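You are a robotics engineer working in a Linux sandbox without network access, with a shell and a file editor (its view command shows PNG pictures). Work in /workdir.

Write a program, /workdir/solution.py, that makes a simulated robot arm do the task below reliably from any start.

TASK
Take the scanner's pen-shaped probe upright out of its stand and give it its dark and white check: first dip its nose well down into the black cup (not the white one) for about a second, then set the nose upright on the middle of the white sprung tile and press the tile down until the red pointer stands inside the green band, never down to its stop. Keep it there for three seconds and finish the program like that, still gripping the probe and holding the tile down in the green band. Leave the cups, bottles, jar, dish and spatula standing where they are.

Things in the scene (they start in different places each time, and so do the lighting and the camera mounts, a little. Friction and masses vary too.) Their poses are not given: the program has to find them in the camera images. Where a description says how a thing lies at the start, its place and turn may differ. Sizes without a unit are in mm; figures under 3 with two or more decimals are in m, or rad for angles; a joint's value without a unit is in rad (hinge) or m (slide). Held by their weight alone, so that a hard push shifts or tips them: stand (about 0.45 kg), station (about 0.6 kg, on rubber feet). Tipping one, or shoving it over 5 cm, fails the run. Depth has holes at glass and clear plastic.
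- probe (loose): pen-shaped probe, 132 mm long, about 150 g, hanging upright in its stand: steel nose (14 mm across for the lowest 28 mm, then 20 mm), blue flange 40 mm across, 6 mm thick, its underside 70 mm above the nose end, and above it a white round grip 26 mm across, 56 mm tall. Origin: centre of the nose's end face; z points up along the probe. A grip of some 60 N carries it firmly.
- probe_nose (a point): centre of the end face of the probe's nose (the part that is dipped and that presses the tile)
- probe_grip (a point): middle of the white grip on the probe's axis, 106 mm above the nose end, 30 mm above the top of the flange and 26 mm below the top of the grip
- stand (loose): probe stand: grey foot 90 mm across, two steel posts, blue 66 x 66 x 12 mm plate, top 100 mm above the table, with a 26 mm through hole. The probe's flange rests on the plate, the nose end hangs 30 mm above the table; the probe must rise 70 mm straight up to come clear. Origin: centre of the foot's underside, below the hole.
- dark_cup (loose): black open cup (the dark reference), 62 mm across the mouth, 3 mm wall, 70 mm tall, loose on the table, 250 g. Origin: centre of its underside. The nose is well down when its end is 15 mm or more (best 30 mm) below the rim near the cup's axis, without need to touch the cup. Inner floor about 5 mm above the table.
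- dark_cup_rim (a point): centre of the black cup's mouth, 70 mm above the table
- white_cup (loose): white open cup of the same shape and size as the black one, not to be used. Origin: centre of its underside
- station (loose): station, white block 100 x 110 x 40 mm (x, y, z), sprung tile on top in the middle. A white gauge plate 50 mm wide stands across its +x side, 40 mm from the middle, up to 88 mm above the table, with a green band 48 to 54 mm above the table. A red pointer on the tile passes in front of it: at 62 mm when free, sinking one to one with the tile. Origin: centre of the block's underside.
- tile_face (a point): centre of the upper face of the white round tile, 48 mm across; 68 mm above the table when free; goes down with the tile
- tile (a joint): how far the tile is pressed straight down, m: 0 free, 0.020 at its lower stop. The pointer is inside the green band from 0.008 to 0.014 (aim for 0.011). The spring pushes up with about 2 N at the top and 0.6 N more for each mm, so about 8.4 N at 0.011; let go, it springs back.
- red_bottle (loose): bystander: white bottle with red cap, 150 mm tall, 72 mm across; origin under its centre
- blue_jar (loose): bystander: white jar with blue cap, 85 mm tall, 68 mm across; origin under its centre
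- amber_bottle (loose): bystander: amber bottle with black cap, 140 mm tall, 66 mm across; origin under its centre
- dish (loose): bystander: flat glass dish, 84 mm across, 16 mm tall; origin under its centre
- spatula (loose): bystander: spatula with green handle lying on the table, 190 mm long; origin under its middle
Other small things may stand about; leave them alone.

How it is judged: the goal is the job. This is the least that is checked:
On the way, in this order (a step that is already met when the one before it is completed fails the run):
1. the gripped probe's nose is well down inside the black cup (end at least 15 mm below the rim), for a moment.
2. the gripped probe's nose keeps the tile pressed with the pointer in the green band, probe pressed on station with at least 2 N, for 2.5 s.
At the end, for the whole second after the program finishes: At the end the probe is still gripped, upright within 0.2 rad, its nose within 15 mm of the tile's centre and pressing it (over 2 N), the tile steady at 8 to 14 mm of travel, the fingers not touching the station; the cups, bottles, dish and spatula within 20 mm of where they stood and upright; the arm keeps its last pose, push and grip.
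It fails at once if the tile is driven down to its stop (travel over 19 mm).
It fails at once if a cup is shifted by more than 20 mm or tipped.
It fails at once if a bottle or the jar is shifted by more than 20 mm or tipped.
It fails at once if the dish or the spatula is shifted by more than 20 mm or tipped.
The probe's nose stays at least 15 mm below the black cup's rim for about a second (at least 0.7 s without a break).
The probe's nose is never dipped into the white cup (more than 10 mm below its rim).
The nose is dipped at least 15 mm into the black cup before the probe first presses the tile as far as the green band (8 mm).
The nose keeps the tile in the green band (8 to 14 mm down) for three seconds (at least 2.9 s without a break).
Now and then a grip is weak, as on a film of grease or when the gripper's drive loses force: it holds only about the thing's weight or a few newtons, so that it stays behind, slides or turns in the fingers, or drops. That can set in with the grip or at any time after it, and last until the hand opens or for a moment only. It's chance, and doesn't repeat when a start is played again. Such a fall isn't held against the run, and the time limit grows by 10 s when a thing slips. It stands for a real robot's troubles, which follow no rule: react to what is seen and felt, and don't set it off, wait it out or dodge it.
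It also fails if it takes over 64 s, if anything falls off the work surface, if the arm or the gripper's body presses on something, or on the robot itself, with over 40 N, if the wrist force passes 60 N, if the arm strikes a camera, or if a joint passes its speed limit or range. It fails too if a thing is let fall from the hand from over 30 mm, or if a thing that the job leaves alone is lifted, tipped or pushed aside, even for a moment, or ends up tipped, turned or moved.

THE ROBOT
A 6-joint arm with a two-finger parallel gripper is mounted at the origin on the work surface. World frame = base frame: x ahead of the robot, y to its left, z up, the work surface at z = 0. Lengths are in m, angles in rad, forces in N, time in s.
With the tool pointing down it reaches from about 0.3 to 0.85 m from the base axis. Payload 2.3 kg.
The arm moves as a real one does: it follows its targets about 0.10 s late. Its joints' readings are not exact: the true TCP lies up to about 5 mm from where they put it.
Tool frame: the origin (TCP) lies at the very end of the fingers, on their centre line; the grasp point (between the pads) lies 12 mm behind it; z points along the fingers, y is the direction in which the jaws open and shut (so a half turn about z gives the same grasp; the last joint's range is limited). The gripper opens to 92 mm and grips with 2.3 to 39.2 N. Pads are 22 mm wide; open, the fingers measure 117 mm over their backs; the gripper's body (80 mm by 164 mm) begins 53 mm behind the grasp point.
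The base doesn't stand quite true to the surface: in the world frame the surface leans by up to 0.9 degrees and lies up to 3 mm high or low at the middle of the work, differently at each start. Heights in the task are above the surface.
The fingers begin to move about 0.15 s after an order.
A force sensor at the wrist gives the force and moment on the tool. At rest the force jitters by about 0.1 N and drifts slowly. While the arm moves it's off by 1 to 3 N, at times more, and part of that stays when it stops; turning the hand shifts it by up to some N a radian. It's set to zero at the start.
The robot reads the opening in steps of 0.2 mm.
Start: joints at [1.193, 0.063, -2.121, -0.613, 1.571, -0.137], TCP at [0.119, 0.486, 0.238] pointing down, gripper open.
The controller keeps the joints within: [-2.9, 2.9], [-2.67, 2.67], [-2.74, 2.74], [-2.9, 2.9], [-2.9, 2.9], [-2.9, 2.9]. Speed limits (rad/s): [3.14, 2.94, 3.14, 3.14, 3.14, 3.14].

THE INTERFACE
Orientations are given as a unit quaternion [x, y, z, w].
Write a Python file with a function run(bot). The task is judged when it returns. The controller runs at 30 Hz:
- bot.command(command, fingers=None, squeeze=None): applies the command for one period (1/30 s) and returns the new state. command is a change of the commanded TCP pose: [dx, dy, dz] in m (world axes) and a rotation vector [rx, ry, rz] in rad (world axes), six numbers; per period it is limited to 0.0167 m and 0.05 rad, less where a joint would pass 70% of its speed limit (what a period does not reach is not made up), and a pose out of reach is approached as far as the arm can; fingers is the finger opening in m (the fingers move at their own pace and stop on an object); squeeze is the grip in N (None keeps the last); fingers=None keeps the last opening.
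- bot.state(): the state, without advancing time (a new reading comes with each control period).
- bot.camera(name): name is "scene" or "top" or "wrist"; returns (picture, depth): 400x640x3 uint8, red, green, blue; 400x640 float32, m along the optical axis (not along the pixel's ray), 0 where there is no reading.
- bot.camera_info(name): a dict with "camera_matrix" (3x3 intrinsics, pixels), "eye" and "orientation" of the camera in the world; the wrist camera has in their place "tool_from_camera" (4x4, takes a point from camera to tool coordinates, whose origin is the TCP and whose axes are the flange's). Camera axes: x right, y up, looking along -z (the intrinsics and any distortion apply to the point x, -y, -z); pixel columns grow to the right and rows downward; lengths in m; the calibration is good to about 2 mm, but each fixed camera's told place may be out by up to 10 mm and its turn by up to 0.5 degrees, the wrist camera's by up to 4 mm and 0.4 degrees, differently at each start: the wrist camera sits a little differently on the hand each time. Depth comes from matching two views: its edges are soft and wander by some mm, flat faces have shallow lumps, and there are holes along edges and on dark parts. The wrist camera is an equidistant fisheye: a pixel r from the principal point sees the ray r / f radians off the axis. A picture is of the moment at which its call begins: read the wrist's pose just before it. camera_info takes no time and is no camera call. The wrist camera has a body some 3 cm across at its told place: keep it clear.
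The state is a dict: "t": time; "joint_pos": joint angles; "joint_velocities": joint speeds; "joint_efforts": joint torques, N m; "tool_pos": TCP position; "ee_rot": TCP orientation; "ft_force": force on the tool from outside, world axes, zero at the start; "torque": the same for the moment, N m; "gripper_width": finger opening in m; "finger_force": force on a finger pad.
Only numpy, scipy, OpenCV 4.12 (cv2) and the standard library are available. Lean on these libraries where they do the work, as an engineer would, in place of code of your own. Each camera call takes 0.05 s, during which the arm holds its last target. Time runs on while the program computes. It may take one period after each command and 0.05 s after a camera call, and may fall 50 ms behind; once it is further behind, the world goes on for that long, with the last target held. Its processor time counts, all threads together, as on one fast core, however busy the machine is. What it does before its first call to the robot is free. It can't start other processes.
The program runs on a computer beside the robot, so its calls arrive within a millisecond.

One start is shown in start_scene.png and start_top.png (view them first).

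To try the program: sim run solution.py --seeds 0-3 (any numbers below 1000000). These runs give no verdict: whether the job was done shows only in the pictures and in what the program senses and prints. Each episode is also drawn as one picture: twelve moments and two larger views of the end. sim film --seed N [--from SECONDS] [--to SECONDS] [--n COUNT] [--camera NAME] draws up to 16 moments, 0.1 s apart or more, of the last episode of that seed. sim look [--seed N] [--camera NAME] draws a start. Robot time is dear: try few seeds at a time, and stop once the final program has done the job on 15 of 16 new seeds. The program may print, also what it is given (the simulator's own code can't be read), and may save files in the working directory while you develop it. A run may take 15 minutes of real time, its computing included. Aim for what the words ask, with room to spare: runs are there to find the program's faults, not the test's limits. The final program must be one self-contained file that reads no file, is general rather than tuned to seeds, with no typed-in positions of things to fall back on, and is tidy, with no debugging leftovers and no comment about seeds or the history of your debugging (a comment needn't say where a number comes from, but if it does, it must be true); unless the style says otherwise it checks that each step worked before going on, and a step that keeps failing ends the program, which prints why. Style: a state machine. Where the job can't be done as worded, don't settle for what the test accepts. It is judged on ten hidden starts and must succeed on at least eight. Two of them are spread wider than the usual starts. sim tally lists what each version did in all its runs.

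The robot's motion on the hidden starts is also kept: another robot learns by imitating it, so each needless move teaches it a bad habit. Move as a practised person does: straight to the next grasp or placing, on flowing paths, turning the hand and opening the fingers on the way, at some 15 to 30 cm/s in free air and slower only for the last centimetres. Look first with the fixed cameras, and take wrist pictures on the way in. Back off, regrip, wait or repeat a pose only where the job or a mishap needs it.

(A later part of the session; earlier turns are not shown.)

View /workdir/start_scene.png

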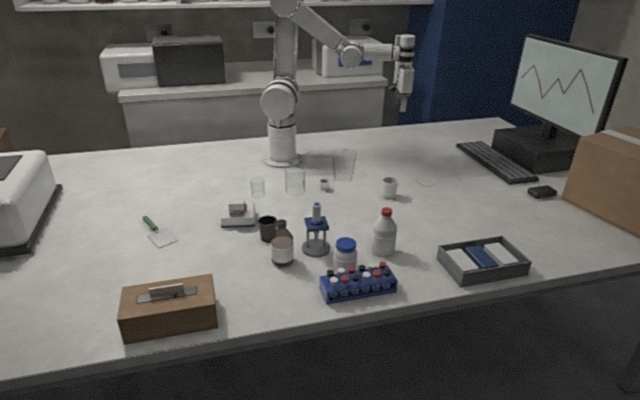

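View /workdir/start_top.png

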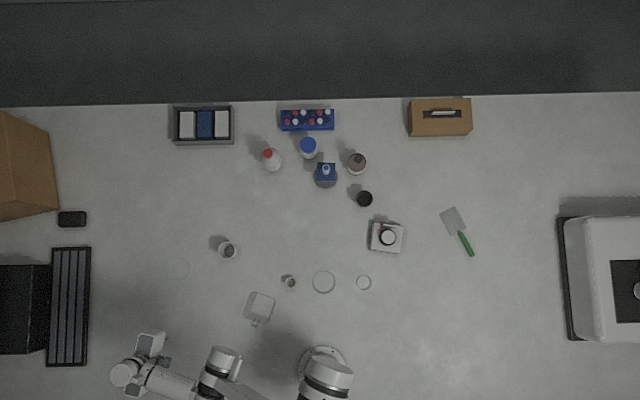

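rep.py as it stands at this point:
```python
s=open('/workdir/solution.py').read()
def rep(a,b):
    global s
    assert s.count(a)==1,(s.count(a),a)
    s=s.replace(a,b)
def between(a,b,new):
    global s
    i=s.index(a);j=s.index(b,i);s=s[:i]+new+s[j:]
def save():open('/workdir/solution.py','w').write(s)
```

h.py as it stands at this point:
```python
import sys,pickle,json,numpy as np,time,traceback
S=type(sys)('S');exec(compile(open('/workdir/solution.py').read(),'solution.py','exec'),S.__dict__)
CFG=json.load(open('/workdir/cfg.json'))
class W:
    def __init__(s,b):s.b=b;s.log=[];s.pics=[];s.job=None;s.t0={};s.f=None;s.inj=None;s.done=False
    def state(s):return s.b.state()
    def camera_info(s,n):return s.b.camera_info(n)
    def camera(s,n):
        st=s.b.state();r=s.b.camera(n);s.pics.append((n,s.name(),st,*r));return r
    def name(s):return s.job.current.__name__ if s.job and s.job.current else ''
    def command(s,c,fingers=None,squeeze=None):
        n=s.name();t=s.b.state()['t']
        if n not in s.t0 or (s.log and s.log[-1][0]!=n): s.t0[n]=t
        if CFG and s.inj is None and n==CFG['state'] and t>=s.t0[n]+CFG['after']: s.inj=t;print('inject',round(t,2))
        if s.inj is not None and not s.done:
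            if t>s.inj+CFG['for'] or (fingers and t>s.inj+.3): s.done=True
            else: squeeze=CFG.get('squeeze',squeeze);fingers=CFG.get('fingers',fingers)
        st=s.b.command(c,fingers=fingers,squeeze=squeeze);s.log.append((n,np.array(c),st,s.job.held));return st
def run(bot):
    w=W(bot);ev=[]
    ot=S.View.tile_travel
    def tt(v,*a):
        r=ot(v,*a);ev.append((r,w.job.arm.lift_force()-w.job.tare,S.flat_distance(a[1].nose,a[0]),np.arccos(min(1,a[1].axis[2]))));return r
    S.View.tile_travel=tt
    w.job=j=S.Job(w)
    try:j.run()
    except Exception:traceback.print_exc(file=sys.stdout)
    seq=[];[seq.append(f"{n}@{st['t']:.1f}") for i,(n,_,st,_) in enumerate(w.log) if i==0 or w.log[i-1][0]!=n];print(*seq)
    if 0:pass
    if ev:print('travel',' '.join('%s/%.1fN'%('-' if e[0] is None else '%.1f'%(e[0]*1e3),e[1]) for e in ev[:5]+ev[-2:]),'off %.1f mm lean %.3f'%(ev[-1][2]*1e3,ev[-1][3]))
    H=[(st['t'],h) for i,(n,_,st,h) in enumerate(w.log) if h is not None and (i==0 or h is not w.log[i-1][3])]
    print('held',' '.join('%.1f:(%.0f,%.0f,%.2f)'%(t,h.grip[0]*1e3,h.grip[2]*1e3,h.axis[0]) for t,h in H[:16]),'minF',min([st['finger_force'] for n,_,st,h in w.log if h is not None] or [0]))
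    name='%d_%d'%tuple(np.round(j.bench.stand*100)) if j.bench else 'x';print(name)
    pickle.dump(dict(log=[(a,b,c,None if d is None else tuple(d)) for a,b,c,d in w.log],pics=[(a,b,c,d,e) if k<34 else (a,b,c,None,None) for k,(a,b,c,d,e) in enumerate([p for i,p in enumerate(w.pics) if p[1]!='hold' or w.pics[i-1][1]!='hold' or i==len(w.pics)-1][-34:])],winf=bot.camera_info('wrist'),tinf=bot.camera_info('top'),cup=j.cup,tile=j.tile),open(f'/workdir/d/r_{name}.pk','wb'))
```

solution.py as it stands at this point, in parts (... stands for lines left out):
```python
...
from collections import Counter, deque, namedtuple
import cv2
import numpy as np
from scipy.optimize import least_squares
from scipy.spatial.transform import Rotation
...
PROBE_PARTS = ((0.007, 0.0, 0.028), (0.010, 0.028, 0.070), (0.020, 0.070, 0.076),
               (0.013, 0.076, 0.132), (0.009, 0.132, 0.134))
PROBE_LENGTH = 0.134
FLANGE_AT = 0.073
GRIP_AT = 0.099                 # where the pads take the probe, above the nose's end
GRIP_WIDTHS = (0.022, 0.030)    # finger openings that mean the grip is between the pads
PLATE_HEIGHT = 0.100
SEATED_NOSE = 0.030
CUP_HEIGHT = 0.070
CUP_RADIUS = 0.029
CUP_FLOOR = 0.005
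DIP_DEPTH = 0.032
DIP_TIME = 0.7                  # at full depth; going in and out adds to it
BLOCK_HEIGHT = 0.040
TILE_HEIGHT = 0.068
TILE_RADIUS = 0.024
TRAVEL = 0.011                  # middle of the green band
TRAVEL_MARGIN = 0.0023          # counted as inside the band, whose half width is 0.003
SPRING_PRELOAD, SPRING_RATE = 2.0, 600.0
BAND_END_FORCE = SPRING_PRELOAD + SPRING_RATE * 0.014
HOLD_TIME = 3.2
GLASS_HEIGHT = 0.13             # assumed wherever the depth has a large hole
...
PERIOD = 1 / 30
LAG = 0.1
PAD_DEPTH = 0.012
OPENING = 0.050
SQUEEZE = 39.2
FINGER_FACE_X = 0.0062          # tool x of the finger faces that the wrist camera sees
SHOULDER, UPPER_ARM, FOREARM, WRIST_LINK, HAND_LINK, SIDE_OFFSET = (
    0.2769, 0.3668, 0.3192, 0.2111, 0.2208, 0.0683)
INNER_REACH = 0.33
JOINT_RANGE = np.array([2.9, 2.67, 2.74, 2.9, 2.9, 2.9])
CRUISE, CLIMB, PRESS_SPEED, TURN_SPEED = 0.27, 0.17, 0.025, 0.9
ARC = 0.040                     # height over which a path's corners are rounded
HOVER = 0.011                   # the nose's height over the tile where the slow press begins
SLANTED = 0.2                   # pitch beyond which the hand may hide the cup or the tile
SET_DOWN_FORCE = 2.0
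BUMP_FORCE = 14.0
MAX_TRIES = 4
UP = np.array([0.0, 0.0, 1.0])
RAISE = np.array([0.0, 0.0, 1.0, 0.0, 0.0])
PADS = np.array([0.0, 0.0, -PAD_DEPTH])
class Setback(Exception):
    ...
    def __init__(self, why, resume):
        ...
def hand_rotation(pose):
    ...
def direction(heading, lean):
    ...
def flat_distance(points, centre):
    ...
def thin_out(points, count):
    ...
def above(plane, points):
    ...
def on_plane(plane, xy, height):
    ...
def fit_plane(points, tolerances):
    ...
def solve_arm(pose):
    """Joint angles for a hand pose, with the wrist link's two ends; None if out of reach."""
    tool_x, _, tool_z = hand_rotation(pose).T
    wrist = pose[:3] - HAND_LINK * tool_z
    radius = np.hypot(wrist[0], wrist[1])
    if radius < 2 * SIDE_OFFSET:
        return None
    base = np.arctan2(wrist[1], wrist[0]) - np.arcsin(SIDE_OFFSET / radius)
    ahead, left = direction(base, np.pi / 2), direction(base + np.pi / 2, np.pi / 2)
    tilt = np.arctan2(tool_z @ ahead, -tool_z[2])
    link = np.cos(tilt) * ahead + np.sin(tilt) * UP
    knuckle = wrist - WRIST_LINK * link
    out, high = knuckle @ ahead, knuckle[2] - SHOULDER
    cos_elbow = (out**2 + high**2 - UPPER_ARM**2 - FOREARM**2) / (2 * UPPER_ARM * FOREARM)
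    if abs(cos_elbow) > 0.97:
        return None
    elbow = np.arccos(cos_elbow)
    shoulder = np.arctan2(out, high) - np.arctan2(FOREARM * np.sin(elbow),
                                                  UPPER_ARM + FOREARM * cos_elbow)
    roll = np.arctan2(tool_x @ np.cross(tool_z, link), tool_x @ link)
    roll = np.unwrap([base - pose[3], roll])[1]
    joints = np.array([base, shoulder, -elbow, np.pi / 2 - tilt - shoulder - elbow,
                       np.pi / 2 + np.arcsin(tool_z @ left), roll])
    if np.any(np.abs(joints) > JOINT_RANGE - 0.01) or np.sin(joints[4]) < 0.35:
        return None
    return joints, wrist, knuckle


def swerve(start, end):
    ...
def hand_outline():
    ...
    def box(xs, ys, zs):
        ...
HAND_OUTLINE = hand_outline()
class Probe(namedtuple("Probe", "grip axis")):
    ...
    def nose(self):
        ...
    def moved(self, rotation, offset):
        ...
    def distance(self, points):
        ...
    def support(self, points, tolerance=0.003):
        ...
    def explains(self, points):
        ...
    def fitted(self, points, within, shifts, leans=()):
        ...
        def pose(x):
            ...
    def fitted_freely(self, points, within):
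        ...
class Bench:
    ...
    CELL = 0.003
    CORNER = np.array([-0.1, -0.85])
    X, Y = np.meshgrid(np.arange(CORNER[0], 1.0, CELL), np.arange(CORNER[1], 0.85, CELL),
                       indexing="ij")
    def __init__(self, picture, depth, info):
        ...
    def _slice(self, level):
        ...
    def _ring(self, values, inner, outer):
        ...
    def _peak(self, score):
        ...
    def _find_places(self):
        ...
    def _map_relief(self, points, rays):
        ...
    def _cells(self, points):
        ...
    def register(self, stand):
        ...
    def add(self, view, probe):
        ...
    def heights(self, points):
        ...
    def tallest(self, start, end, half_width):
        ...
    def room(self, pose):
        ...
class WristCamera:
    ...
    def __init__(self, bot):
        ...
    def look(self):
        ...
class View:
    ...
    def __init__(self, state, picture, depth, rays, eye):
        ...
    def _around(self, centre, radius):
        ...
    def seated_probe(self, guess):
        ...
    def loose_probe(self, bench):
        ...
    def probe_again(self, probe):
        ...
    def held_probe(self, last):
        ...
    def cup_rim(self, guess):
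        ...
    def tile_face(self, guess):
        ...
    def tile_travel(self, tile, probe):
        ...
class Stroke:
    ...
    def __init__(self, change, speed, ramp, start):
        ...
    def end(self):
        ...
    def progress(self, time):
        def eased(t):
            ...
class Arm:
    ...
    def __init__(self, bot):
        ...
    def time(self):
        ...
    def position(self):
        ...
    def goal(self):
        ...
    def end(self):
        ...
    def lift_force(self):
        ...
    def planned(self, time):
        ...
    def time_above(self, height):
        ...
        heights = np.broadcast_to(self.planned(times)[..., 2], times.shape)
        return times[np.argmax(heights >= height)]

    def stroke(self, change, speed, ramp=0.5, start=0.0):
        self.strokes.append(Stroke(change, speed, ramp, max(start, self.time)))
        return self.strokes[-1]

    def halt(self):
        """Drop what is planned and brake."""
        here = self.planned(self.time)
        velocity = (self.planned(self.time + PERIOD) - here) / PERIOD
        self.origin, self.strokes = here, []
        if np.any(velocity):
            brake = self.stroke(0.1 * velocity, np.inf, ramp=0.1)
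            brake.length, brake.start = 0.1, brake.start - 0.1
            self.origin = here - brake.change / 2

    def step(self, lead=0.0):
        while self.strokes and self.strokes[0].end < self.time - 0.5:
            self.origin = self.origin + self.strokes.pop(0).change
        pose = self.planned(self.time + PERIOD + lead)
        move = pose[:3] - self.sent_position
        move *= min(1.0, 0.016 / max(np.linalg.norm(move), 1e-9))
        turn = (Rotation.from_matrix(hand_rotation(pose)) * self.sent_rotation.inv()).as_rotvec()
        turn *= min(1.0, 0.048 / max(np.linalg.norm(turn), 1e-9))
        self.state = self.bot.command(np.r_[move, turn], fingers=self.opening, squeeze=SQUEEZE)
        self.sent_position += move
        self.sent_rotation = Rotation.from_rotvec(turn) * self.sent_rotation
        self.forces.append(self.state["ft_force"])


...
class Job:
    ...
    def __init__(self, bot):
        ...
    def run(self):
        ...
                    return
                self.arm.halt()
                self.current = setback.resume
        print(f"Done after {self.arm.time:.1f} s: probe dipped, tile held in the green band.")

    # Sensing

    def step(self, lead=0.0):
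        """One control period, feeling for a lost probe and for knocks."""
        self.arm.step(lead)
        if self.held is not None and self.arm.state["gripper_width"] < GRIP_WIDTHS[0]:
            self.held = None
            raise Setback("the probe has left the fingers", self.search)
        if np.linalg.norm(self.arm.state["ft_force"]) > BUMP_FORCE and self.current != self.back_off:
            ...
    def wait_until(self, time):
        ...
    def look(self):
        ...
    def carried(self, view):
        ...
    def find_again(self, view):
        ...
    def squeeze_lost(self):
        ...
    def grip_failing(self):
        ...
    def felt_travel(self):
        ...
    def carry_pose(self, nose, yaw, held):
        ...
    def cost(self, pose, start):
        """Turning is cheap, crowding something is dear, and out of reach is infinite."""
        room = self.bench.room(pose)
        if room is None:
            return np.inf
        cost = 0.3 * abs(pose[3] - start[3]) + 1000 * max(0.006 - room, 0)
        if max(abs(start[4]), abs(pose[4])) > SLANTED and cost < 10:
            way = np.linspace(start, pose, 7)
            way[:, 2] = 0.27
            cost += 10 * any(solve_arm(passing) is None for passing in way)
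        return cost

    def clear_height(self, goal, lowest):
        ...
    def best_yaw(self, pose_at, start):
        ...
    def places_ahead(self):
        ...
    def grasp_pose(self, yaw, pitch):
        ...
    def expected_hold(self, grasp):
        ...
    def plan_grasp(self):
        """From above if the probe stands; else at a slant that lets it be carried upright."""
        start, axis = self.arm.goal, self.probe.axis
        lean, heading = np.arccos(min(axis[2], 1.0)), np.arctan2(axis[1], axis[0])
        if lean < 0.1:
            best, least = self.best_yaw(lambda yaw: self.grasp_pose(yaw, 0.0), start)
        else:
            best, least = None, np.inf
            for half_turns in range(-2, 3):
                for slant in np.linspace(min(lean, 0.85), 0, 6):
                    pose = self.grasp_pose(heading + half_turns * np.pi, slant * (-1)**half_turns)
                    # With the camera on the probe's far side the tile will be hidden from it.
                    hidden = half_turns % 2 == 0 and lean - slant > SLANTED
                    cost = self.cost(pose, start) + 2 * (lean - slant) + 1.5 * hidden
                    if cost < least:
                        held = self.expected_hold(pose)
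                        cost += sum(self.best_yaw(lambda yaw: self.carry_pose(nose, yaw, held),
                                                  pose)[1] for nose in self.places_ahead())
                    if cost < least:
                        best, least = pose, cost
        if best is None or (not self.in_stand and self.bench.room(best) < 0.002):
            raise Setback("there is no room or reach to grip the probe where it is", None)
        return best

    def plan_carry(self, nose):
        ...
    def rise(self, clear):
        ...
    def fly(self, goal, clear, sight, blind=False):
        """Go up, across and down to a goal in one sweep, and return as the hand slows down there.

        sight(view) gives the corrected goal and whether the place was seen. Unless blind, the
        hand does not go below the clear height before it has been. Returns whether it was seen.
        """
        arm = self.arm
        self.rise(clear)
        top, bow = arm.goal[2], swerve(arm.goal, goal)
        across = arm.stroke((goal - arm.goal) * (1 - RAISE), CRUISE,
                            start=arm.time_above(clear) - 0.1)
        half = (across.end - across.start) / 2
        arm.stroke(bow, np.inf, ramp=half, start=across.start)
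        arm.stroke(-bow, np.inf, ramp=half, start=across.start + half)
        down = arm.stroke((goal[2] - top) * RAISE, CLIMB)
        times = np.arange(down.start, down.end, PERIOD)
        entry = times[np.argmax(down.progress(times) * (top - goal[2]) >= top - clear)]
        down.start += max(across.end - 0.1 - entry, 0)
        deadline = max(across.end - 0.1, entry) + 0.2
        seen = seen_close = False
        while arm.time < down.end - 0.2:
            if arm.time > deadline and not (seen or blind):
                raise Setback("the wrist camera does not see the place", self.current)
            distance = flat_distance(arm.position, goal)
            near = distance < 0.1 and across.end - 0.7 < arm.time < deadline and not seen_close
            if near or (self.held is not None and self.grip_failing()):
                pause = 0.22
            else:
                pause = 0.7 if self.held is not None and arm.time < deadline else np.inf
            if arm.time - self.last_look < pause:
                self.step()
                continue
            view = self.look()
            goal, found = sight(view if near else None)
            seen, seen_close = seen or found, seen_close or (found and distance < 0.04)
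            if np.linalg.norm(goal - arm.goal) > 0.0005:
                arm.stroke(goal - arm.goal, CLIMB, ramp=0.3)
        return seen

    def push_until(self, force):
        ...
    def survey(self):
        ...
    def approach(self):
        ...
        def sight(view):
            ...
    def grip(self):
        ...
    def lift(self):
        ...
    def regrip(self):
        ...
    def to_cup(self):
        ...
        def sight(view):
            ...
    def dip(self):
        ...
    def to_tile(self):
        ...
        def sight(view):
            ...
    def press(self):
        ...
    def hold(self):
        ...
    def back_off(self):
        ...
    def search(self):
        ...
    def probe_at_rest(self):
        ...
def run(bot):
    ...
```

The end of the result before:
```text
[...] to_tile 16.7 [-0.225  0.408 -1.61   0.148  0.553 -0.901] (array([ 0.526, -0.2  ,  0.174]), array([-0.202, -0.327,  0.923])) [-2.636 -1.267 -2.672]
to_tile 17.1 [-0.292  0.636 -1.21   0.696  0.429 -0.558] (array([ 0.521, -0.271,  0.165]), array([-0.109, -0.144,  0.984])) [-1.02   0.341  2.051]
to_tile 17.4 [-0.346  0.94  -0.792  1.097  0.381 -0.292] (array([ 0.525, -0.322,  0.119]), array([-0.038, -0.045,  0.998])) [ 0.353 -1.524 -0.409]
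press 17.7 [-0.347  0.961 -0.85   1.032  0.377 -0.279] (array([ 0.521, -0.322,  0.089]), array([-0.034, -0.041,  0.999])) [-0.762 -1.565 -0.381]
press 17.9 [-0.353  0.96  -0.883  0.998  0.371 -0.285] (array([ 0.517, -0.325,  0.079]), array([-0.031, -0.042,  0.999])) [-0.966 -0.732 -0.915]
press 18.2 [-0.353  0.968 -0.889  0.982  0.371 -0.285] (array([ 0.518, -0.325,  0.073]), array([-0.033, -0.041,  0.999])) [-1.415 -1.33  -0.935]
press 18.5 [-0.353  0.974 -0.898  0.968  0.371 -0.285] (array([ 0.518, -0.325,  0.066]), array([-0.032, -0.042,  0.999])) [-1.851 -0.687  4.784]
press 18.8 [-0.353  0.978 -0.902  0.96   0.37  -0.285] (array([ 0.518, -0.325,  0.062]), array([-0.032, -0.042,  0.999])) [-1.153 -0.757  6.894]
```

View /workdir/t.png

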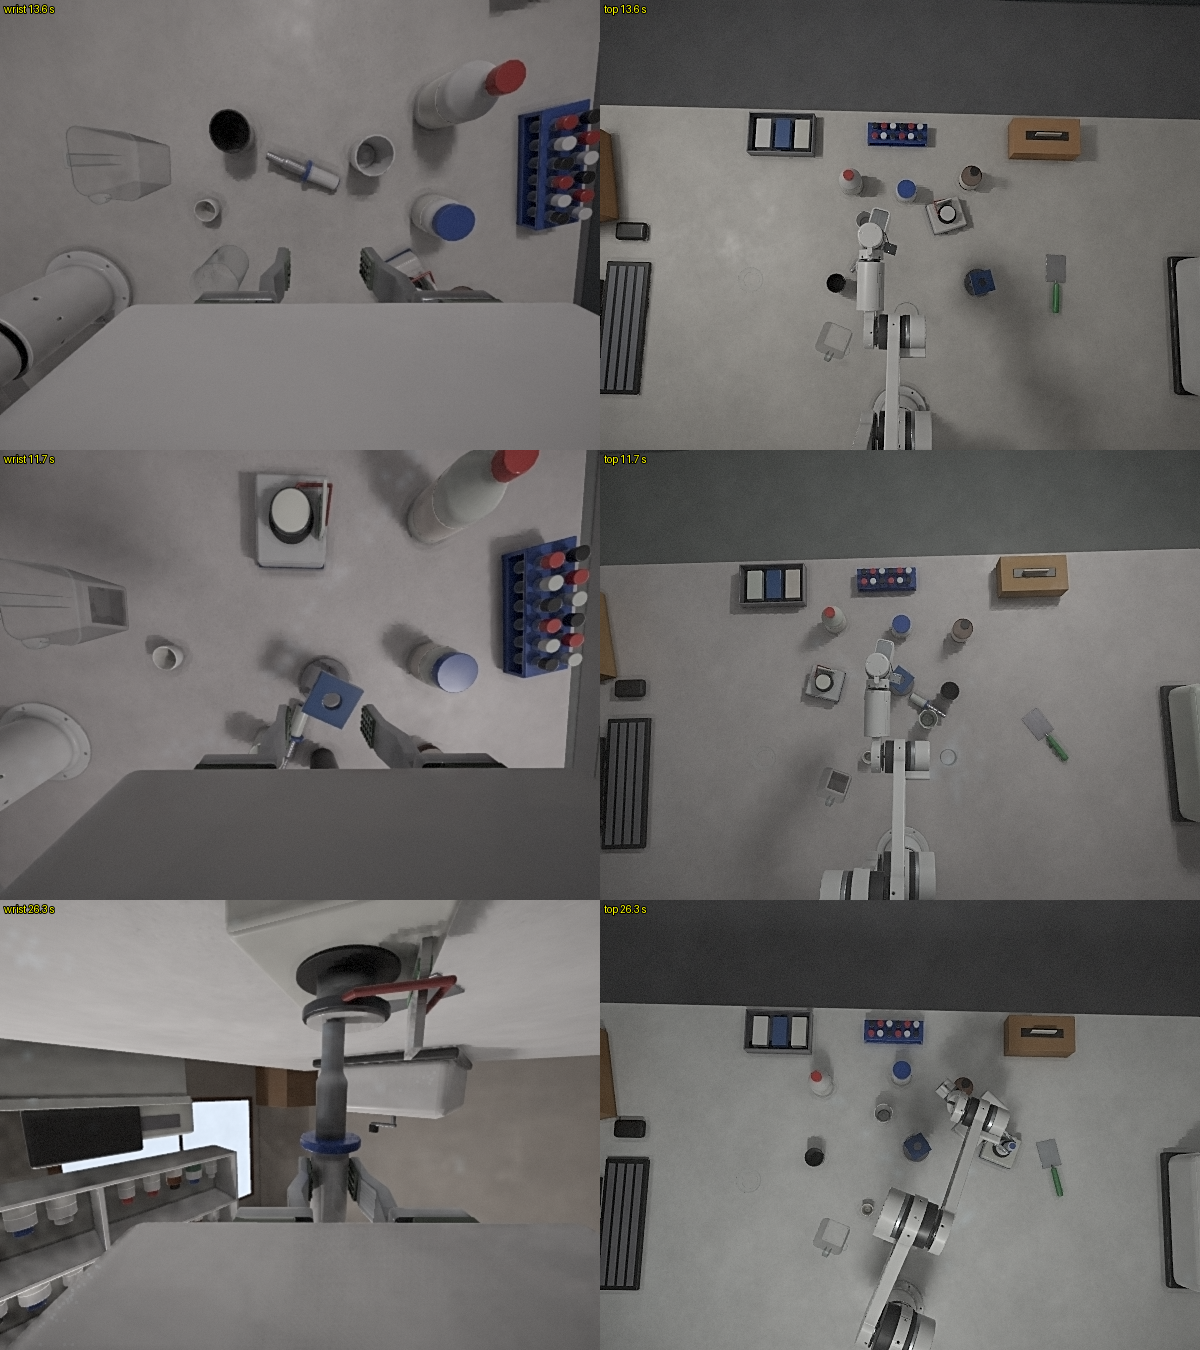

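```bash
cd /workdir; python - <<'E'
from rep import *
rep("np.sin(joints[4]) < 0.35","np.sin(joints[4]) < 0.45")
between("    def halt(self):","    def step(self, lead=0.0):\n        while self.strokes",'''    def halt(self):
        """Drop what is planned and brake. At rest, take note of motion the arm did not make."""
        here = self.planned(self.time)
        velocity = (self.planned(self.time + PERIOD) - here) / PERIOD
        at_rest = self.time > self.end + LAG
        self.origin, self.strokes = here, []
        if not at_rest:
            brake = self.stroke(0.1 * velocity, np.inf, ramp=0.1)
            brake.length, brake.start = 0.1, brake.start - 0.1      # already at full speed
            self.origin = here - brake.change / 2
        elif np.linalg.norm(self.position - self.sent_position) > 0.008:
            self.sent_position = self.position.copy()
            self.sent_rotation = Rotation.from_quat(self.state["ee_rot"])
            self.origin[:3] = self.position

''')
rep('''        across = arm.stroke((goal - arm.goal) * (1 - RAISE), CRUISE,
                            start=arm.time_above(clear) - 0.1)
''','''        pace = 0.6 if abs(goal[4]) > 1.0 else 1.0       # a near-level hand makes the joints hurry
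        across = arm.stroke((goal - arm.goal) * (1 - RAISE), pace * CRUISE,
                            start=arm.time_above(clear) - 0.1)
''')
rep("down = arm.stroke((goal[2] - top) * RAISE, CLIMB)","down = arm.stroke((goal[2] - top) * RAISE, pace * CLIMB)")
rep('''        if room is None:
            return np.inf
        cost''','''        if room is None or (room < 0.002 and not self.in_stand):
            return np.inf
        cost''')
rep("if best is None or (not self.in_stand and self.bench.room(best) < 0.002):","if best is None:")
rep("np.linspace(min(lean, 0.85), 0, 6)","np.linspace(min(lean, 0.85), 0, 9)")
save()
E
python - <<'E'
s=open('/workdir/h.py').read()
s=s.replace("    name='%d_%d'","""    P=np.array([l[2]['tool_pos'] for l in w.log]);T=np.array([l[2]['t'] for l in w.log])
    Z=[(l[2]['t'],l[3].moved(S.Rotation.from_quat(l[2]['ee_rot']).as_matrix(),l[2]['tool_pos']).nose) for l in w.log if l[3] is not None]
    D=[(t,n) for t,n in Z if S.flat_distance(n,j.cup)<.025 and n[2]<j.cup[2]-.015]
    print('turn %.2f vmax %.2f'%(sum(np.linalg.norm(l[1][3:]) for l in w.log),(np.linalg.norm(np.diff(P,axis=0),axis=1)/np.diff(T)).max()),D and 'dip %.2fs depth %.0f off %.1f'%(D[-1][0]-D[0][0],1e3*(j.cup[2]-D[len(D)//2][1][2]),1e3*S.flat_distance(D[len(D)//2][1],j.cup)),end=' ')
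    name='%d_%d'""")
open('/workdir/h.py','w').write(s)
E
sim run h.py --seeds 26 2>&1 | grep -v -E "drawn|printed"; echo '{}' > cfg.json; rm d/r_*; sim run h.py --seeds 30-37 2>&1 | grep -v -E "drawn|printed"; sed -n '/^class Job/,$p' solution.py
```

```text
seed 26: ran (30.58 s, 0.25 s of it while the program computed)
  peaks (forces smoothed over 0.04 s; joint_speed as a share of its limit): {'wrist_N': 7.66, 'joint_speed': 0.7}
    inject 8.91
    9.5 s, to_tile: the probe has left the fingers
    22.9 s, hold: the probe is not upright on the tile's middle
    Done after 29.2 s: probe dipped, tile held in the green band.
    approach@0.3 grip@3.6 lift@4.1 to_cup@4.9 dip@7.0 to_tile@7.9 search@9.5 approach@10.9 grip@15.6 lift@16.1 to_tile@16.9 press@21.9 hold@22.8 to_tile@22.9 press@24.1 hold@24.9
    travel -/3.1N -/8.4N -/8.5N -/8.5N -/8.5N -/8.6N -/8.6N off 5.5 mm lean 0.054
    held 4.1:(0,-12,0.00) 9.2:(1,-6,0.01) 16.1:(2,-7,0.98) 18.5:(3,-6,0.98) minF 0.0
    turn 6.34 vmax 0.29 dip 1.37s depth 31 off 1.2 52_-5
1 run
seed 30: ran (17.77 s, 0.15 s of it while the program computed)
  peaks (forces smoothed over 0.04 s; joint_speed as a share of its limit): {'wrist_N': 6.49, 'joint_speed': 0.24}
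    Done after 16.5 s: probe dipped, tile held in the green band.
    approach@0.3 grip@4.3 lift@4.9 to_cup@5.6 dip@8.4 to_tile@9.3 press@11.8 hold@13.1
    travel 10.6/7.7N 10.6/7.6N 10.6/7.6N 10.6/7.6N 10.6/7.6N 10.6/7.6N 10.6/7.6N off 1.0 mm lean 0.012
    held 4.8:(0,-12,0.00) 5.3:(-0,-11,0.01) minF 39.10282044264022
    turn 0.00 vmax 0.29 dip 1.37s depth 31 off 0.9 62_-21
seed 31: ran (16.96 s, 0.16 s of it while the program computed)
  peaks (forces smoothed over 0.04 s; joint_speed as a share of its limit): {'wrist_N': 6.78, 'joint_speed': 0.23}
    Done after 15.7 s: probe dipped, tile held in the green band.
    approach@0.3 grip@4.1 lift@4.7 to_cup@5.4 dip@7.4 to_tile@8.3 press@11.1 hold@12.4
    travel 9.5/6.8N 10.7/7.7N 10.8/7.8N 10.7/7.8N 10.7/7.8N 10.8/7.8N 10.8/7.8N off 1.0 mm lean 0.007
    held 4.6:(-0,-12,-0.00) 4.7:(1,-10,-0.01) 5.4:(0,-10,0.01) minF 39.09302550426219
    turn 0.00 vmax 0.29 dip 1.37s depth 30 off 1.2 57_-17
seed 32: ran (16.73 s, 0.22 s of it while the program computed)
  peaks (forces smoothed over 0.04 s; joint_speed as a share of its limit): {'wrist_N': 6.17, 'joint_speed': 0.26}
    Done after 15.4 s: probe dipped, tile held in the green band.
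    approach@0.3 grip@4.2 lift@4.8 to_cup@5.6 dip@8.0 to_tile@8.9 press@10.8 hold@12.1
    travel 10.5/7.6N 10.5/7.6N 10.5/7.7N 10.5/7.7N 10.6/7.7N 10.5/7.6N 10.5/7.7N off 1.2 mm lean 0.010
    held 4.8:(0,-12,0.00) 5.6:(0,-11,0.01) minF 39.18345093727112
    turn 0.00 vmax 0.29 dip 1.37s depth 31 off 0.7 70_-14
seed 33: ran (17.17 s, 0.24 s of it while the program computed)
  peaks (forces smoothed over 0.04 s; joint_speed as a share of its limit): {'wrist_N': 7.42, 'joint_speed': 0.27}
    Done after 15.8 s: probe dipped, tile held in the green band.
    approach@0.3 grip@4.0 lift@4.6 to_cup@5.3 dip@7.3 to_tile@8.2 press@11.3 hold@12.6
    travel 10.9/8.5N 11.0/8.4N 11.0/8.4N 11.0/8.4N 10.9/8.5N 11.0/8.5N 11.0/8.5N off 1.0 mm lean 0.002
    held 4.5:(0,-12,-0.00) minF 39.17813057269086
    turn 0.00 vmax 0.29 dip 1.40s depth 31 off 0.7 46_-20
seed 34: ran (16.44 s, 0.14 s of it while the program computed)
  peaks (forces smoothed over 0.04 s; joint_speed as a share of its limit): {'wrist_N': 5.97, 'joint_speed': 0.2}
    Done after 15.1 s: probe dipped, tile held in the green band.
    approach@0.3 grip@3.1 lift@3.7 to_cup@4.5 dip@7.5 to_tile@8.4 press@10.6 hold@11.9
    travel 10.2/7.6N 10.2/7.6N 10.2/7.6N 10.2/7.7N 10.2/7.7N 10.2/7.6N 10.2/7.7N off 1.1 mm lean 0.008
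    held 3.6:(0,-12,0.00) 5.2:(-0,-11,0.01) minF 39.198344349861145
    turn 0.00 vmax 0.29 dip 1.40s depth 31 off 0.4 58_21
seed 35: ran (16.39 s, 0.24 s of it while the program computed)
  peaks (forces smoothed over 0.04 s; joint_speed as a share of its limit): {'wrist_N': 7.6, 'joint_speed': 0.27}
    Done after 15.1 s: probe dipped, tile held in the green band.
    approach@0.4 grip@4.4 lift@5.0 to_cup@5.7 dip@7.8 to_tile@8.7 press@10.5 hold@11.8
    travel 11.3/8.3N 11.4/8.3N 11.3/8.3N 11.4/8.4N 11.4/8.4N 11.3/8.4N 11.4/8.4N off 1.1 mm lean 0.003
    held 4.9:(0,-12,-0.00) minF 39.1973876953125
    turn 0.00 vmax 0.29 dip 1.37s depth 31 off 0.9 44_-32
seed 36: ran (17.65 s, 0.2 s of it while the program computed)
  peaks (forces smoothed over 0.04 s; joint_speed as a share of its limit): {'wrist_N': 6.89, 'joint_speed': 0.21}
    3.6 s, lift: the grip is weak
    Done after 16.3 s: probe dipped, tile held in the green band.
    approach@0.3 grip@2.9 lift@3.5 regrip@3.6 grip@4.3 lift@5.0 to_cup@5.7 dip@8.4 to_tile@9.3 press@11.7 hold@13.0
    travel 9.3/7.8N 10.5/8.3N 10.5/8.4N 10.5/8.4N 10.5/8.4N 10.6/8.4N 10.5/8.4N off 0.9 mm lean 0.003
    held 3.4:(-0,-12,-0.00) 3.5:(-1,-10,-0.00) 4.9:(0,-12,-0.00) minF 2.555599920451641
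    turn 0.00 vmax 0.29 dip 1.37s depth 31 off 0.5 51_23
seed 37: ran (16.81 s, 0.19 s of it while the program computed)
  peaks (forces smoothed over 0.04 s; joint_speed as a share of its limit): {'wrist_N': 6.41, 'joint_speed': 0.26}
    Done after 15.5 s: probe dipped, tile held in the green band.
    approach@0.3 grip@3.5 lift@4.0 to_cup@4.8 dip@6.6 to_tile@7.5 press@10.9 hold@12.2
    travel 10.5/7.5N 10.5/7.5N 10.5/7.5N 10.5/7.5N 10.5/7.5N 10.6/7.5N 10.5/7.5N off 0.9 mm lean 0.014
    held 4.0:(0,-12,0.00) 4.5:(-0,-11,0.01) minF 39.19164776802063
    turn 0.00 vmax 0.29 dip 1.37s depth 31 off 0.8 63_15
8 run
class Job:
    """Each state is a method that returns the next state, or raises a Setback."""

    def __init__(self, bot):
        self.bot = bot
        self.arm = Arm(bot)
        self.camera = WristCamera(bot)
        self.current = self.survey
        self.bench = None
        self.probe = None           # in the world, while it is not in the hand
        self.held = None            # in the tool frame, while it is
        self.gripped = None         # in the tool frame, as it was when the fingers closed
        self.in_stand = True
        self.dipped = False
        self.cup = self.tile = None
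        self.tile_seen = False
        self.tare = 0.0
        self.last_look = 0.0

    def run(self):
        setbacks = Counter()
        while self.current is not None:
            name = self.current.__name__
            try:
                self.current = self.current()
            except Setback as setback:
                print(f"{self.arm.time:.1f} s, {name}: {setback}")
                setbacks[name] += 1
                if setback.resume is None or setbacks[name] >= MAX_TRIES:
                    print(f"Giving up in '{name}': {setback}")
                    return
                self.arm.halt()
                self.current = setback.resume
        print(f"Done after {self.arm.time:.1f} s: probe dipped, tile held in the green band.")

    # Sensing

    def step(self, lead=0.0):
        """One control period, feeling for a lost probe and for knocks."""
        self.arm.step(lead)
        if self.held is not None and self.arm.state["gripper_width"] < GRIP_WIDTHS[0]:
            self.held = None
            raise Setback("the probe has left the fingers", self.search)
        if np.linalg.norm(self.arm.state["ft_force"]) > BUMP_FORCE and self.current != self.back_off:
            raise Setback("the hand pushes against something", self.back_off)

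    def wait_until(self, time):
        while self.arm.time < time:
            self.step()

    def look(self):
        """A wrist picture. The target is sent a little ahead to bridge the picture's pause."""
        self.step(lead=0.025)
        view = self.camera.look()
        self.last_look = self.arm.time
        if self.held is not None:
            seen = view.held_probe(self.held)
            if seen is not None and np.linalg.norm(seen.nose - self.held.nose) > 0.0015:
                self.held = seen
        return view

    def carried(self, view):
        """The held probe in the world frame."""
        return self.held.moved(view.rotation, view.position)

    def find_again(self, view):
        """The probe outside the hand, near where it is believed to be."""
        return view.seated_probe(self.probe.grip) if self.in_stand else view.probe_again(self.probe)

    def squeeze_lost(self):
        return self.arm.state["finger_force"] < 0.95 * SQUEEZE

    def grip_failing(self):
        return self.squeeze_lost() or np.linalg.norm(self.held.grip - self.gripped.grip) > 0.004

    def felt_travel(self):
        """The tile's travel that the upward force on the hand stands for."""
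        return max(self.arm.lift_force() - self.tare - SPRING_PRELOAD, 0.0) / SPRING_RATE

    # Planning

    def carry_pose(self, nose, yaw, held):
        """The hand pose that has the probe upright with its nose at a point."""
        lean = np.arctan2(held.axis[0], -held.axis[2])
        pose = np.array([0, 0, 0, yaw, -lean if abs(lean) > 0.04 else 0.0])
        pose[:3] = nose - hand_rotation(pose) @ held.nose
        return pose

    def cost(self, pose, start):
        """Turning is cheap, crowding something is dear, and out of reach is infinite."""
        room = self.bench.room(pose)
        if room is None or (room < 0.002 and not self.in_stand):
            return np.inf
        cost = 0.3 * abs(pose[3] - start[3]) + 1000 * max(0.006 - room, 0)
        if max(abs(start[4]), abs(pose[4])) > SLANTED and cost < 10:
            way = np.linspace(start, pose, 7)
            way[:, 2] = 0.27
            cost += 10 * any(solve_arm(passing) is None for passing in way)
        return cost

    def clear_height(self, goal, lowest):
        """The TCP height, at least `lowest`, at which the hand passes over everything on its way."""
        way = np.linspace(self.arm.goal, goal, 15)
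        way[:, 2] = lowest
        rooms = [room for room in map(self.bench.room, way) if room is not None]
        return lowest + max(0.02 - min(rooms, default=0.0), 0.0)

    def best_yaw(self, pose_at, start):
        """The best pose of a family that differs in yaw, and its cost."""
        best, least = None, np.inf
        for turn in sorted(np.arange(-16, 17) * 0.25, key=abs):
            if least <= 0.3 * abs(turn):
                break
            pose = pose_at(start[3] + turn)
            cost = self.cost(pose, start)
            if cost < least:
                best, least = pose, cost
        return best, least

    def places_ahead(self):
        """Where the nose has yet to go."""
        return ([] if self.dipped else [self.cup - DIP_DEPTH * UP]) + [self.tile]

    def grasp_pose(self, yaw, pitch):
        pose = np.array([0, 0, 0, yaw, pitch])
        rotation = hand_rotation(pose)
        pose[:3] = self.probe.grip - rotation @ PADS
        # A lying probe is taken with the pads' lower half, to keep the fingertips off the table.
        lowest_corner = above(self.bench.plane, pose[:3]) - 0.011 * abs(np.sin(pitch))
        pose[2] += max(0.0075 - lowest_corner, 0.0)
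        return pose

    def expected_hold(self, grasp):
        rotation = hand_rotation(grasp)
        return self.probe.moved(rotation.T, -rotation.T @ grasp[:3])

    def plan_grasp(self):
        """From above if the probe stands; else at a slant that lets it be carried upright."""
        start, axis = self.arm.goal, self.probe.axis
        lean, heading = np.arccos(min(axis[2], 1.0)), np.arctan2(axis[1], axis[0])
        if lean < 0.1:
            best, least = self.best_yaw(lambda yaw: self.grasp_pose(yaw, 0.0), start)
        else:
            best, least = None, np.inf
            for half_turns in range(-2, 3):
                for slant in np.linspace(min(lean, 0.85), 0, 9):
                    pose = self.grasp_pose(heading + half_turns * np.pi, slant * (-1)**half_turns)
                    # With the camera on the probe's far side the tile will be hidden from it.
                    hidden = half_turns % 2 == 0 and lean - slant > SLANTED
                    cost = self.cost(pose, start) + 2 * (lean - slant) + 1.5 * hidden
                    if cost < least:
                        held = self.expected_hold(pose)
                        cost += sum(self.best_yaw(lambda yaw: self.carry_pose(nose, yaw, held),
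                                                  pose)[1] for nose in self.places_ahead())
                    if cost < least:
                        best, least = pose, cost
        if best is None:
            raise Setback("there is no room or reach to grip the probe where it is", None)
        return best

    def plan_carry(self, nose):
        """The hand pose for a place of the nose, and the TCP height that is clear on the way."""
        start = self.arm.goal
        goal, _ = self.best_yaw(lambda yaw: self.carry_pose(nose, yaw, self.held), start)
        if goal is None:
            raise Setback("the place is out of reach with this grip", None)
        slanted = max(abs(start[4]), abs(goal[4])) > SLANTED
        tallest = self.bench.tallest(start, goal, 0.12 if slanted else 0.035)
        lowest_nose = on_plane(self.bench.plane, goal, max(tallest + 0.018, 0.105))[2]
        return goal, self.clear_height(goal, lowest_nose + goal[2] - nose[2])

    # Moving

    def rise(self, clear):
        shortfall = clear + ARC - self.arm.goal[2]
        if shortfall > 0.01:
            self.arm.stroke(shortfall * RAISE, CLIMB)

    def fly(self, goal, clear, sight, blind=False):
        """Go up, across and down to a goal in one sweep, and return as the hand slows down there.

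        sight(view) gives the corrected goal and whether the place was seen. Unless blind, the
        hand does not go below the clear height before it has been. Returns whether it was seen.
        """
        arm = self.arm
        self.rise(clear)
        top, bow = arm.goal[2], swerve(arm.goal, goal)
        pace = 0.6 if abs(goal[4]) > 1.0 else 1.0       # a near-level hand makes the joints hurry
        across = arm.stroke((goal - arm.goal) * (1 - RAISE), pace * CRUISE,
                            start=arm.time_above(clear) - 0.1)
        half = (across.end - across.start) / 2
        arm.stroke(bow, np.inf, ramp=half, start=across.start)
        arm.stroke(-bow, np.inf, ramp=half, start=across.start + half)
        down = arm.stroke((goal[2] - top) * RAISE, pace * CLIMB)
        times = np.arange(down.start, down.end, PERIOD)
        entry = times[np.argmax(down.progress(times) * (top - goal[2]) >= top - clear)]
        down.start += max(across.end - 0.1 - entry, 0)
        deadline = max(across.end - 0.1, entry) + 0.2
        seen = seen_close = False
        while arm.time < down.end - 0.2:
            if arm.time > deadline and not (seen or blind):
                raise Setback("the wrist camera does not see the place", self.current)
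            distance = flat_distance(arm.position, goal)
            near = distance < 0.1 and across.end - 0.7 < arm.time < deadline and not seen_close
            if near or (self.held is not None and self.grip_failing()):
                pause = 0.22
            else:
                pause = 0.7 if self.held is not None and arm.time < deadline else np.inf
            if arm.time - self.last_look < pause:
                self.step()
                continue
            view = self.look()
            goal, found = sight(view if near else None)
            seen, seen_close = seen or found, seen_close or (found and distance < 0.04)
            if np.linalg.norm(goal - arm.goal) > 0.0005:
                arm.stroke(goal - arm.goal, CLIMB, ramp=0.3)
        return seen

    def push_until(self, force):
        """Let a slow downward stroke run out, or stop it once the upward force passes a limit."""
        arm = self.arm
        while arm.time < arm.end + 2 * LAG:
            self.step()
            if arm.state["ft_force"][2] > force:
                arm.origin, arm.strokes = arm.planned(arm.time - LAG), []

    # States

    def survey(self):
        bench = Bench(*self.bot.camera("top"), self.bot.camera_info("top"))
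        for name in ("stand", "cup", "tile"):
            if getattr(bench, name) is None:
                raise Setback(f"the top camera does not show the {name}", self.survey)
        self.bench = bench
        self.probe = Probe(on_plane(bench.plane, bench.stand, SEATED_NOSE + GRIP_AT), UP)
        return self.approach

    def approach(self):
        bench, goal = self.bench, self.plan_grasp()

        def sight(view):
            seen = self.find_again(view)
            if seen is not None:
                self.probe, bench.plane = seen, view.plane
                if self.in_stand:
                    bench.register(seen.grip)
            return self.grasp_pose(*goal[3:]), seen is not None

        self.arm.opening = OPENING
        over_probe = on_plane(bench.plane, goal, SEATED_NOSE + PROBE_LENGTH + 0.022)[2]
        self.fly(goal, self.clear_height(goal, over_probe), sight)
        if self.cup is None:
            self.cup = on_plane(bench.plane, bench.cup, CUP_HEIGHT)
            self.tile = on_plane(bench.plane, bench.tile, TILE_HEIGHT)
        return self.grip

    def grip(self):
        arm = self.arm
        self.wait_until(arm.end - 0.15)
        arm.opening = 0.0
        start, widths = arm.time, deque(maxlen=3)
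        while arm.time < start + 0.3 or (np.ptp(widths) > 0.0005 and arm.time < start + 1.5):
            self.step()
            widths.append(arm.state["gripper_width"])
        if not GRIP_WIDTHS[0] < widths[-1] < GRIP_WIDTHS[1]:
            raise Setback("the fingers did not close on the probe's grip", self.search)
        expected = self.expected_hold(arm.goal)
        axis = expected.axis * (1, 0, 1)
        self.held = Probe(expected.grip * (1, 0, 1), axis / np.linalg.norm(axis))
        self.probe = self.carried(self.look())
        self.gripped = self.held
        if self.squeeze_lost():
            raise Setback("the grip is weak", self.regrip)
        return self.lift

    def lift(self):
        """Straight up, checking early and again before moving sideways that the probe follows."""
        arm, start = self.arm, self.arm.position[2]
        self.rise(self.plan_carry(self.places_ahead()[0])[1])
        for height in (0.02, 0.065):
            time = arm.time_above(start + height)
            while arm.time < time and not self.squeeze_lost():
                self.step()
            self.look()
            if self.grip_failing():
                raise Setback("the grip is weak", self.regrip)
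        return self.to_tile if self.dipped else self.to_cup

    def regrip(self):
        """Set the probe down at self.probe, open the fingers, and move them to a fresh grip."""
        arm = self.arm
        self.wait_until(arm.end + LAG)
        lifted = self.carried(self.look()).grip[2] - self.probe.grip[2]
        if lifted > 0.002:
            if self.in_stand:
                seat = self.carry_pose(self.probe.nose, arm.goal[3], self.held)
                arm.stroke((seat - arm.goal) * (1 - RAISE), CLIMB, ramp=0.15)
            quick = arm.stroke(-max(lifted - 0.005, 0.0) * RAISE, CLIMB, ramp=0.4)
            arm.stroke(-min(lifted + 0.002, 0.007) * RAISE, PRESS_SPEED, 0.2, quick.end - 0.1)
            self.wait_until(quick.end)
            self.push_until(SET_DOWN_FORCE)
        self.held, arm.opening = None, OPENING
        self.wait_until(arm.time + 0.3)
        seen = self.find_again(self.look())
        if seen is None or seen.axis @ self.probe.axis < np.cos(0.1):
            return self.search
        self.probe = seen
        arm.stroke(self.grasp_pose(*arm.goal[3:]) - arm.goal, CLIMB, ramp=0.3)
        return self.grip

    def to_cup(self):
        goal, clear = self.plan_carry(self.cup - DIP_DEPTH * UP)

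        def sight(view):
            rim = None if view is None else view.cup_rim(self.cup)
            if rim is not None:
                self.cup = rim
            return self.carry_pose(self.cup - DIP_DEPTH * UP, goal[3], self.held), rim is not None

        self.fly(goal, clear, sight, blind=abs(goal[4]) > SLANTED)
        return self.dip

    def dip(self):
        arm = self.arm
        self.wait_until(arm.end)
        end = arm.time + DIP_TIME
        for time in (arm.time + LAG, end - 0.15):
            self.wait_until(time)
            nose = self.carried(self.look()).nose
            if self.cup[2] - nose[2] < 0.02 or flat_distance(nose, self.cup) > 0.02:
                raise Setback("the nose is not well down in the cup", self.to_cup)
        self.wait_until(end)
        self.dipped = True
        if self.grip_failing():
            floor = np.r_[nose[:2], self.cup[2] - CUP_HEIGHT + CUP_FLOOR]
            self.probe, self.in_stand = Probe(floor + GRIP_AT * UP, UP), False
            raise Setback("the grip is weak", self.regrip)
        return self.to_tile

    def to_tile(self):
        goal, clear = self.plan_carry(self.tile + HOVER * UP)

        def sight(view):
            face = None if view is None else view.tile_face(self.tile)
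            if face is not None:
                self.tile = face
            return self.carry_pose(self.tile + HOVER * UP, goal[3], self.held), face is not None

        self.tile_seen = self.fly(goal, clear, sight, blind=abs(goal[4]) > SLANTED)
        return self.press

    def press(self):
        """Go on down to the green band, or only to the tile's face if the distance is in doubt."""
        arm = self.arm
        sure = self.tile_seen and not self.grip_failing()
        arm.stroke(-(HOVER + (TRAVEL if sure else 0.0)) * RAISE, PRESS_SPEED, ramp=0.2)
        self.wait_until(arm.time + 0.42)
        self.tare = min(arm.lift_force(), 0.0)      # the probe's weight, before the nose touches
        self.push_until(self.tare + BAND_END_FORCE)
        return self.hold

    def hold(self):
        """Keep the tile in the band until the time is up; the count restarts if it leaves."""
        arm, since, start = self.arm, None, self.arm.time
        while since is None or arm.time - since < HOLD_TIME:
            view = self.look()
            probe = self.carried(view)
            if probe.axis[2] < np.cos(0.12) or flat_distance(probe.nose, self.tile) > 0.011:
                raise Setback("the probe is not upright on the tile's middle", self.to_tile)
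            travel = view.tile_travel(self.tile, probe)
            error = TRAVEL - (self.felt_travel() if travel is None else travel)
            if abs(error) > TRAVEL_MARGIN:
                since = None
                if arm.time > start + 12:
                    raise Setback("the tile does not stay in the green band", self.to_tile)
            elif since is None:
                since = self.last_look
            if abs(error) < 0.0014:
                self.wait_until(arm.time + 0.1)
                continue
            arm.stroke(-error * RAISE, PRESS_SPEED, ramp=0.2)
            if error > 0:
                self.push_until(self.tare + BAND_END_FORCE)
            self.wait_until(arm.end + 2 * LAG)
        return None

    def back_off(self):
        """Get clear after a knock and take up the job again."""
        self.arm.stroke(0.03 * RAISE, CLIMB, ramp=0.2)
        if self.held is None:
            self.arm.opening = OPENING
        self.wait_until(self.arm.end + LAG)
        if self.held is None:
            return self.search
        return self.to_tile if self.dipped else self.to_cup

    def search(self):
        """Look for the probe below the hand, then from higher up and from either side."""
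        arm, bench = self.arm, self.bench
        self.held, arm.opening = None, OPENING
        self.wait_until(arm.time + 0.4)
        here = arm.goal * (1, 1, 1, 1, 0)
        ahead = direction(here[3], np.pi / 2)
        for aside, height in ((0.0, 0.21), (0.0, 0.33), (-0.17, 0.33), (0.17, 0.33)):
            pose = here + np.r_[aside * ahead, 0, 0]
            pose[2] = max(pose[2], height)
            if solve_arm(pose) is None:
                continue
            rise = arm.stroke((pose - arm.goal) * RAISE, CLIMB)
            arm.stroke(pose - arm.goal, CRUISE, start=rise.end - rise.ramp)
            self.wait_until(arm.end)
            probe = self.probe_at_rest()
            if probe is not None:
                self.in_stand = (flat_distance(probe.nose, bench.stand) < 0.02
                                 and probe.axis[2] > 0.98)
                self.probe = Probe(probe.grip, UP) if self.in_stand else probe
                return self.approach
        raise Setback("the probe is nowhere to be seen", None)

    def probe_at_rest(self):
        """The loose probe, once two pictures in a row show it in the same place."""
        last = None
        for _ in range(12):
            view = self.look()
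            probe = view.loose_probe(self.bench)
            if probe is None:
                return None
            if last is not None and np.linalg.norm(probe.grip - last.grip) < 0.002:
                break
            last = probe
            self.wait_until(self.arm.time + 0.15)
        self.bench.plane = view.plane
        self.bench.add(view, probe)
        return probe


def run(bot):
    Job(bot).run()
```

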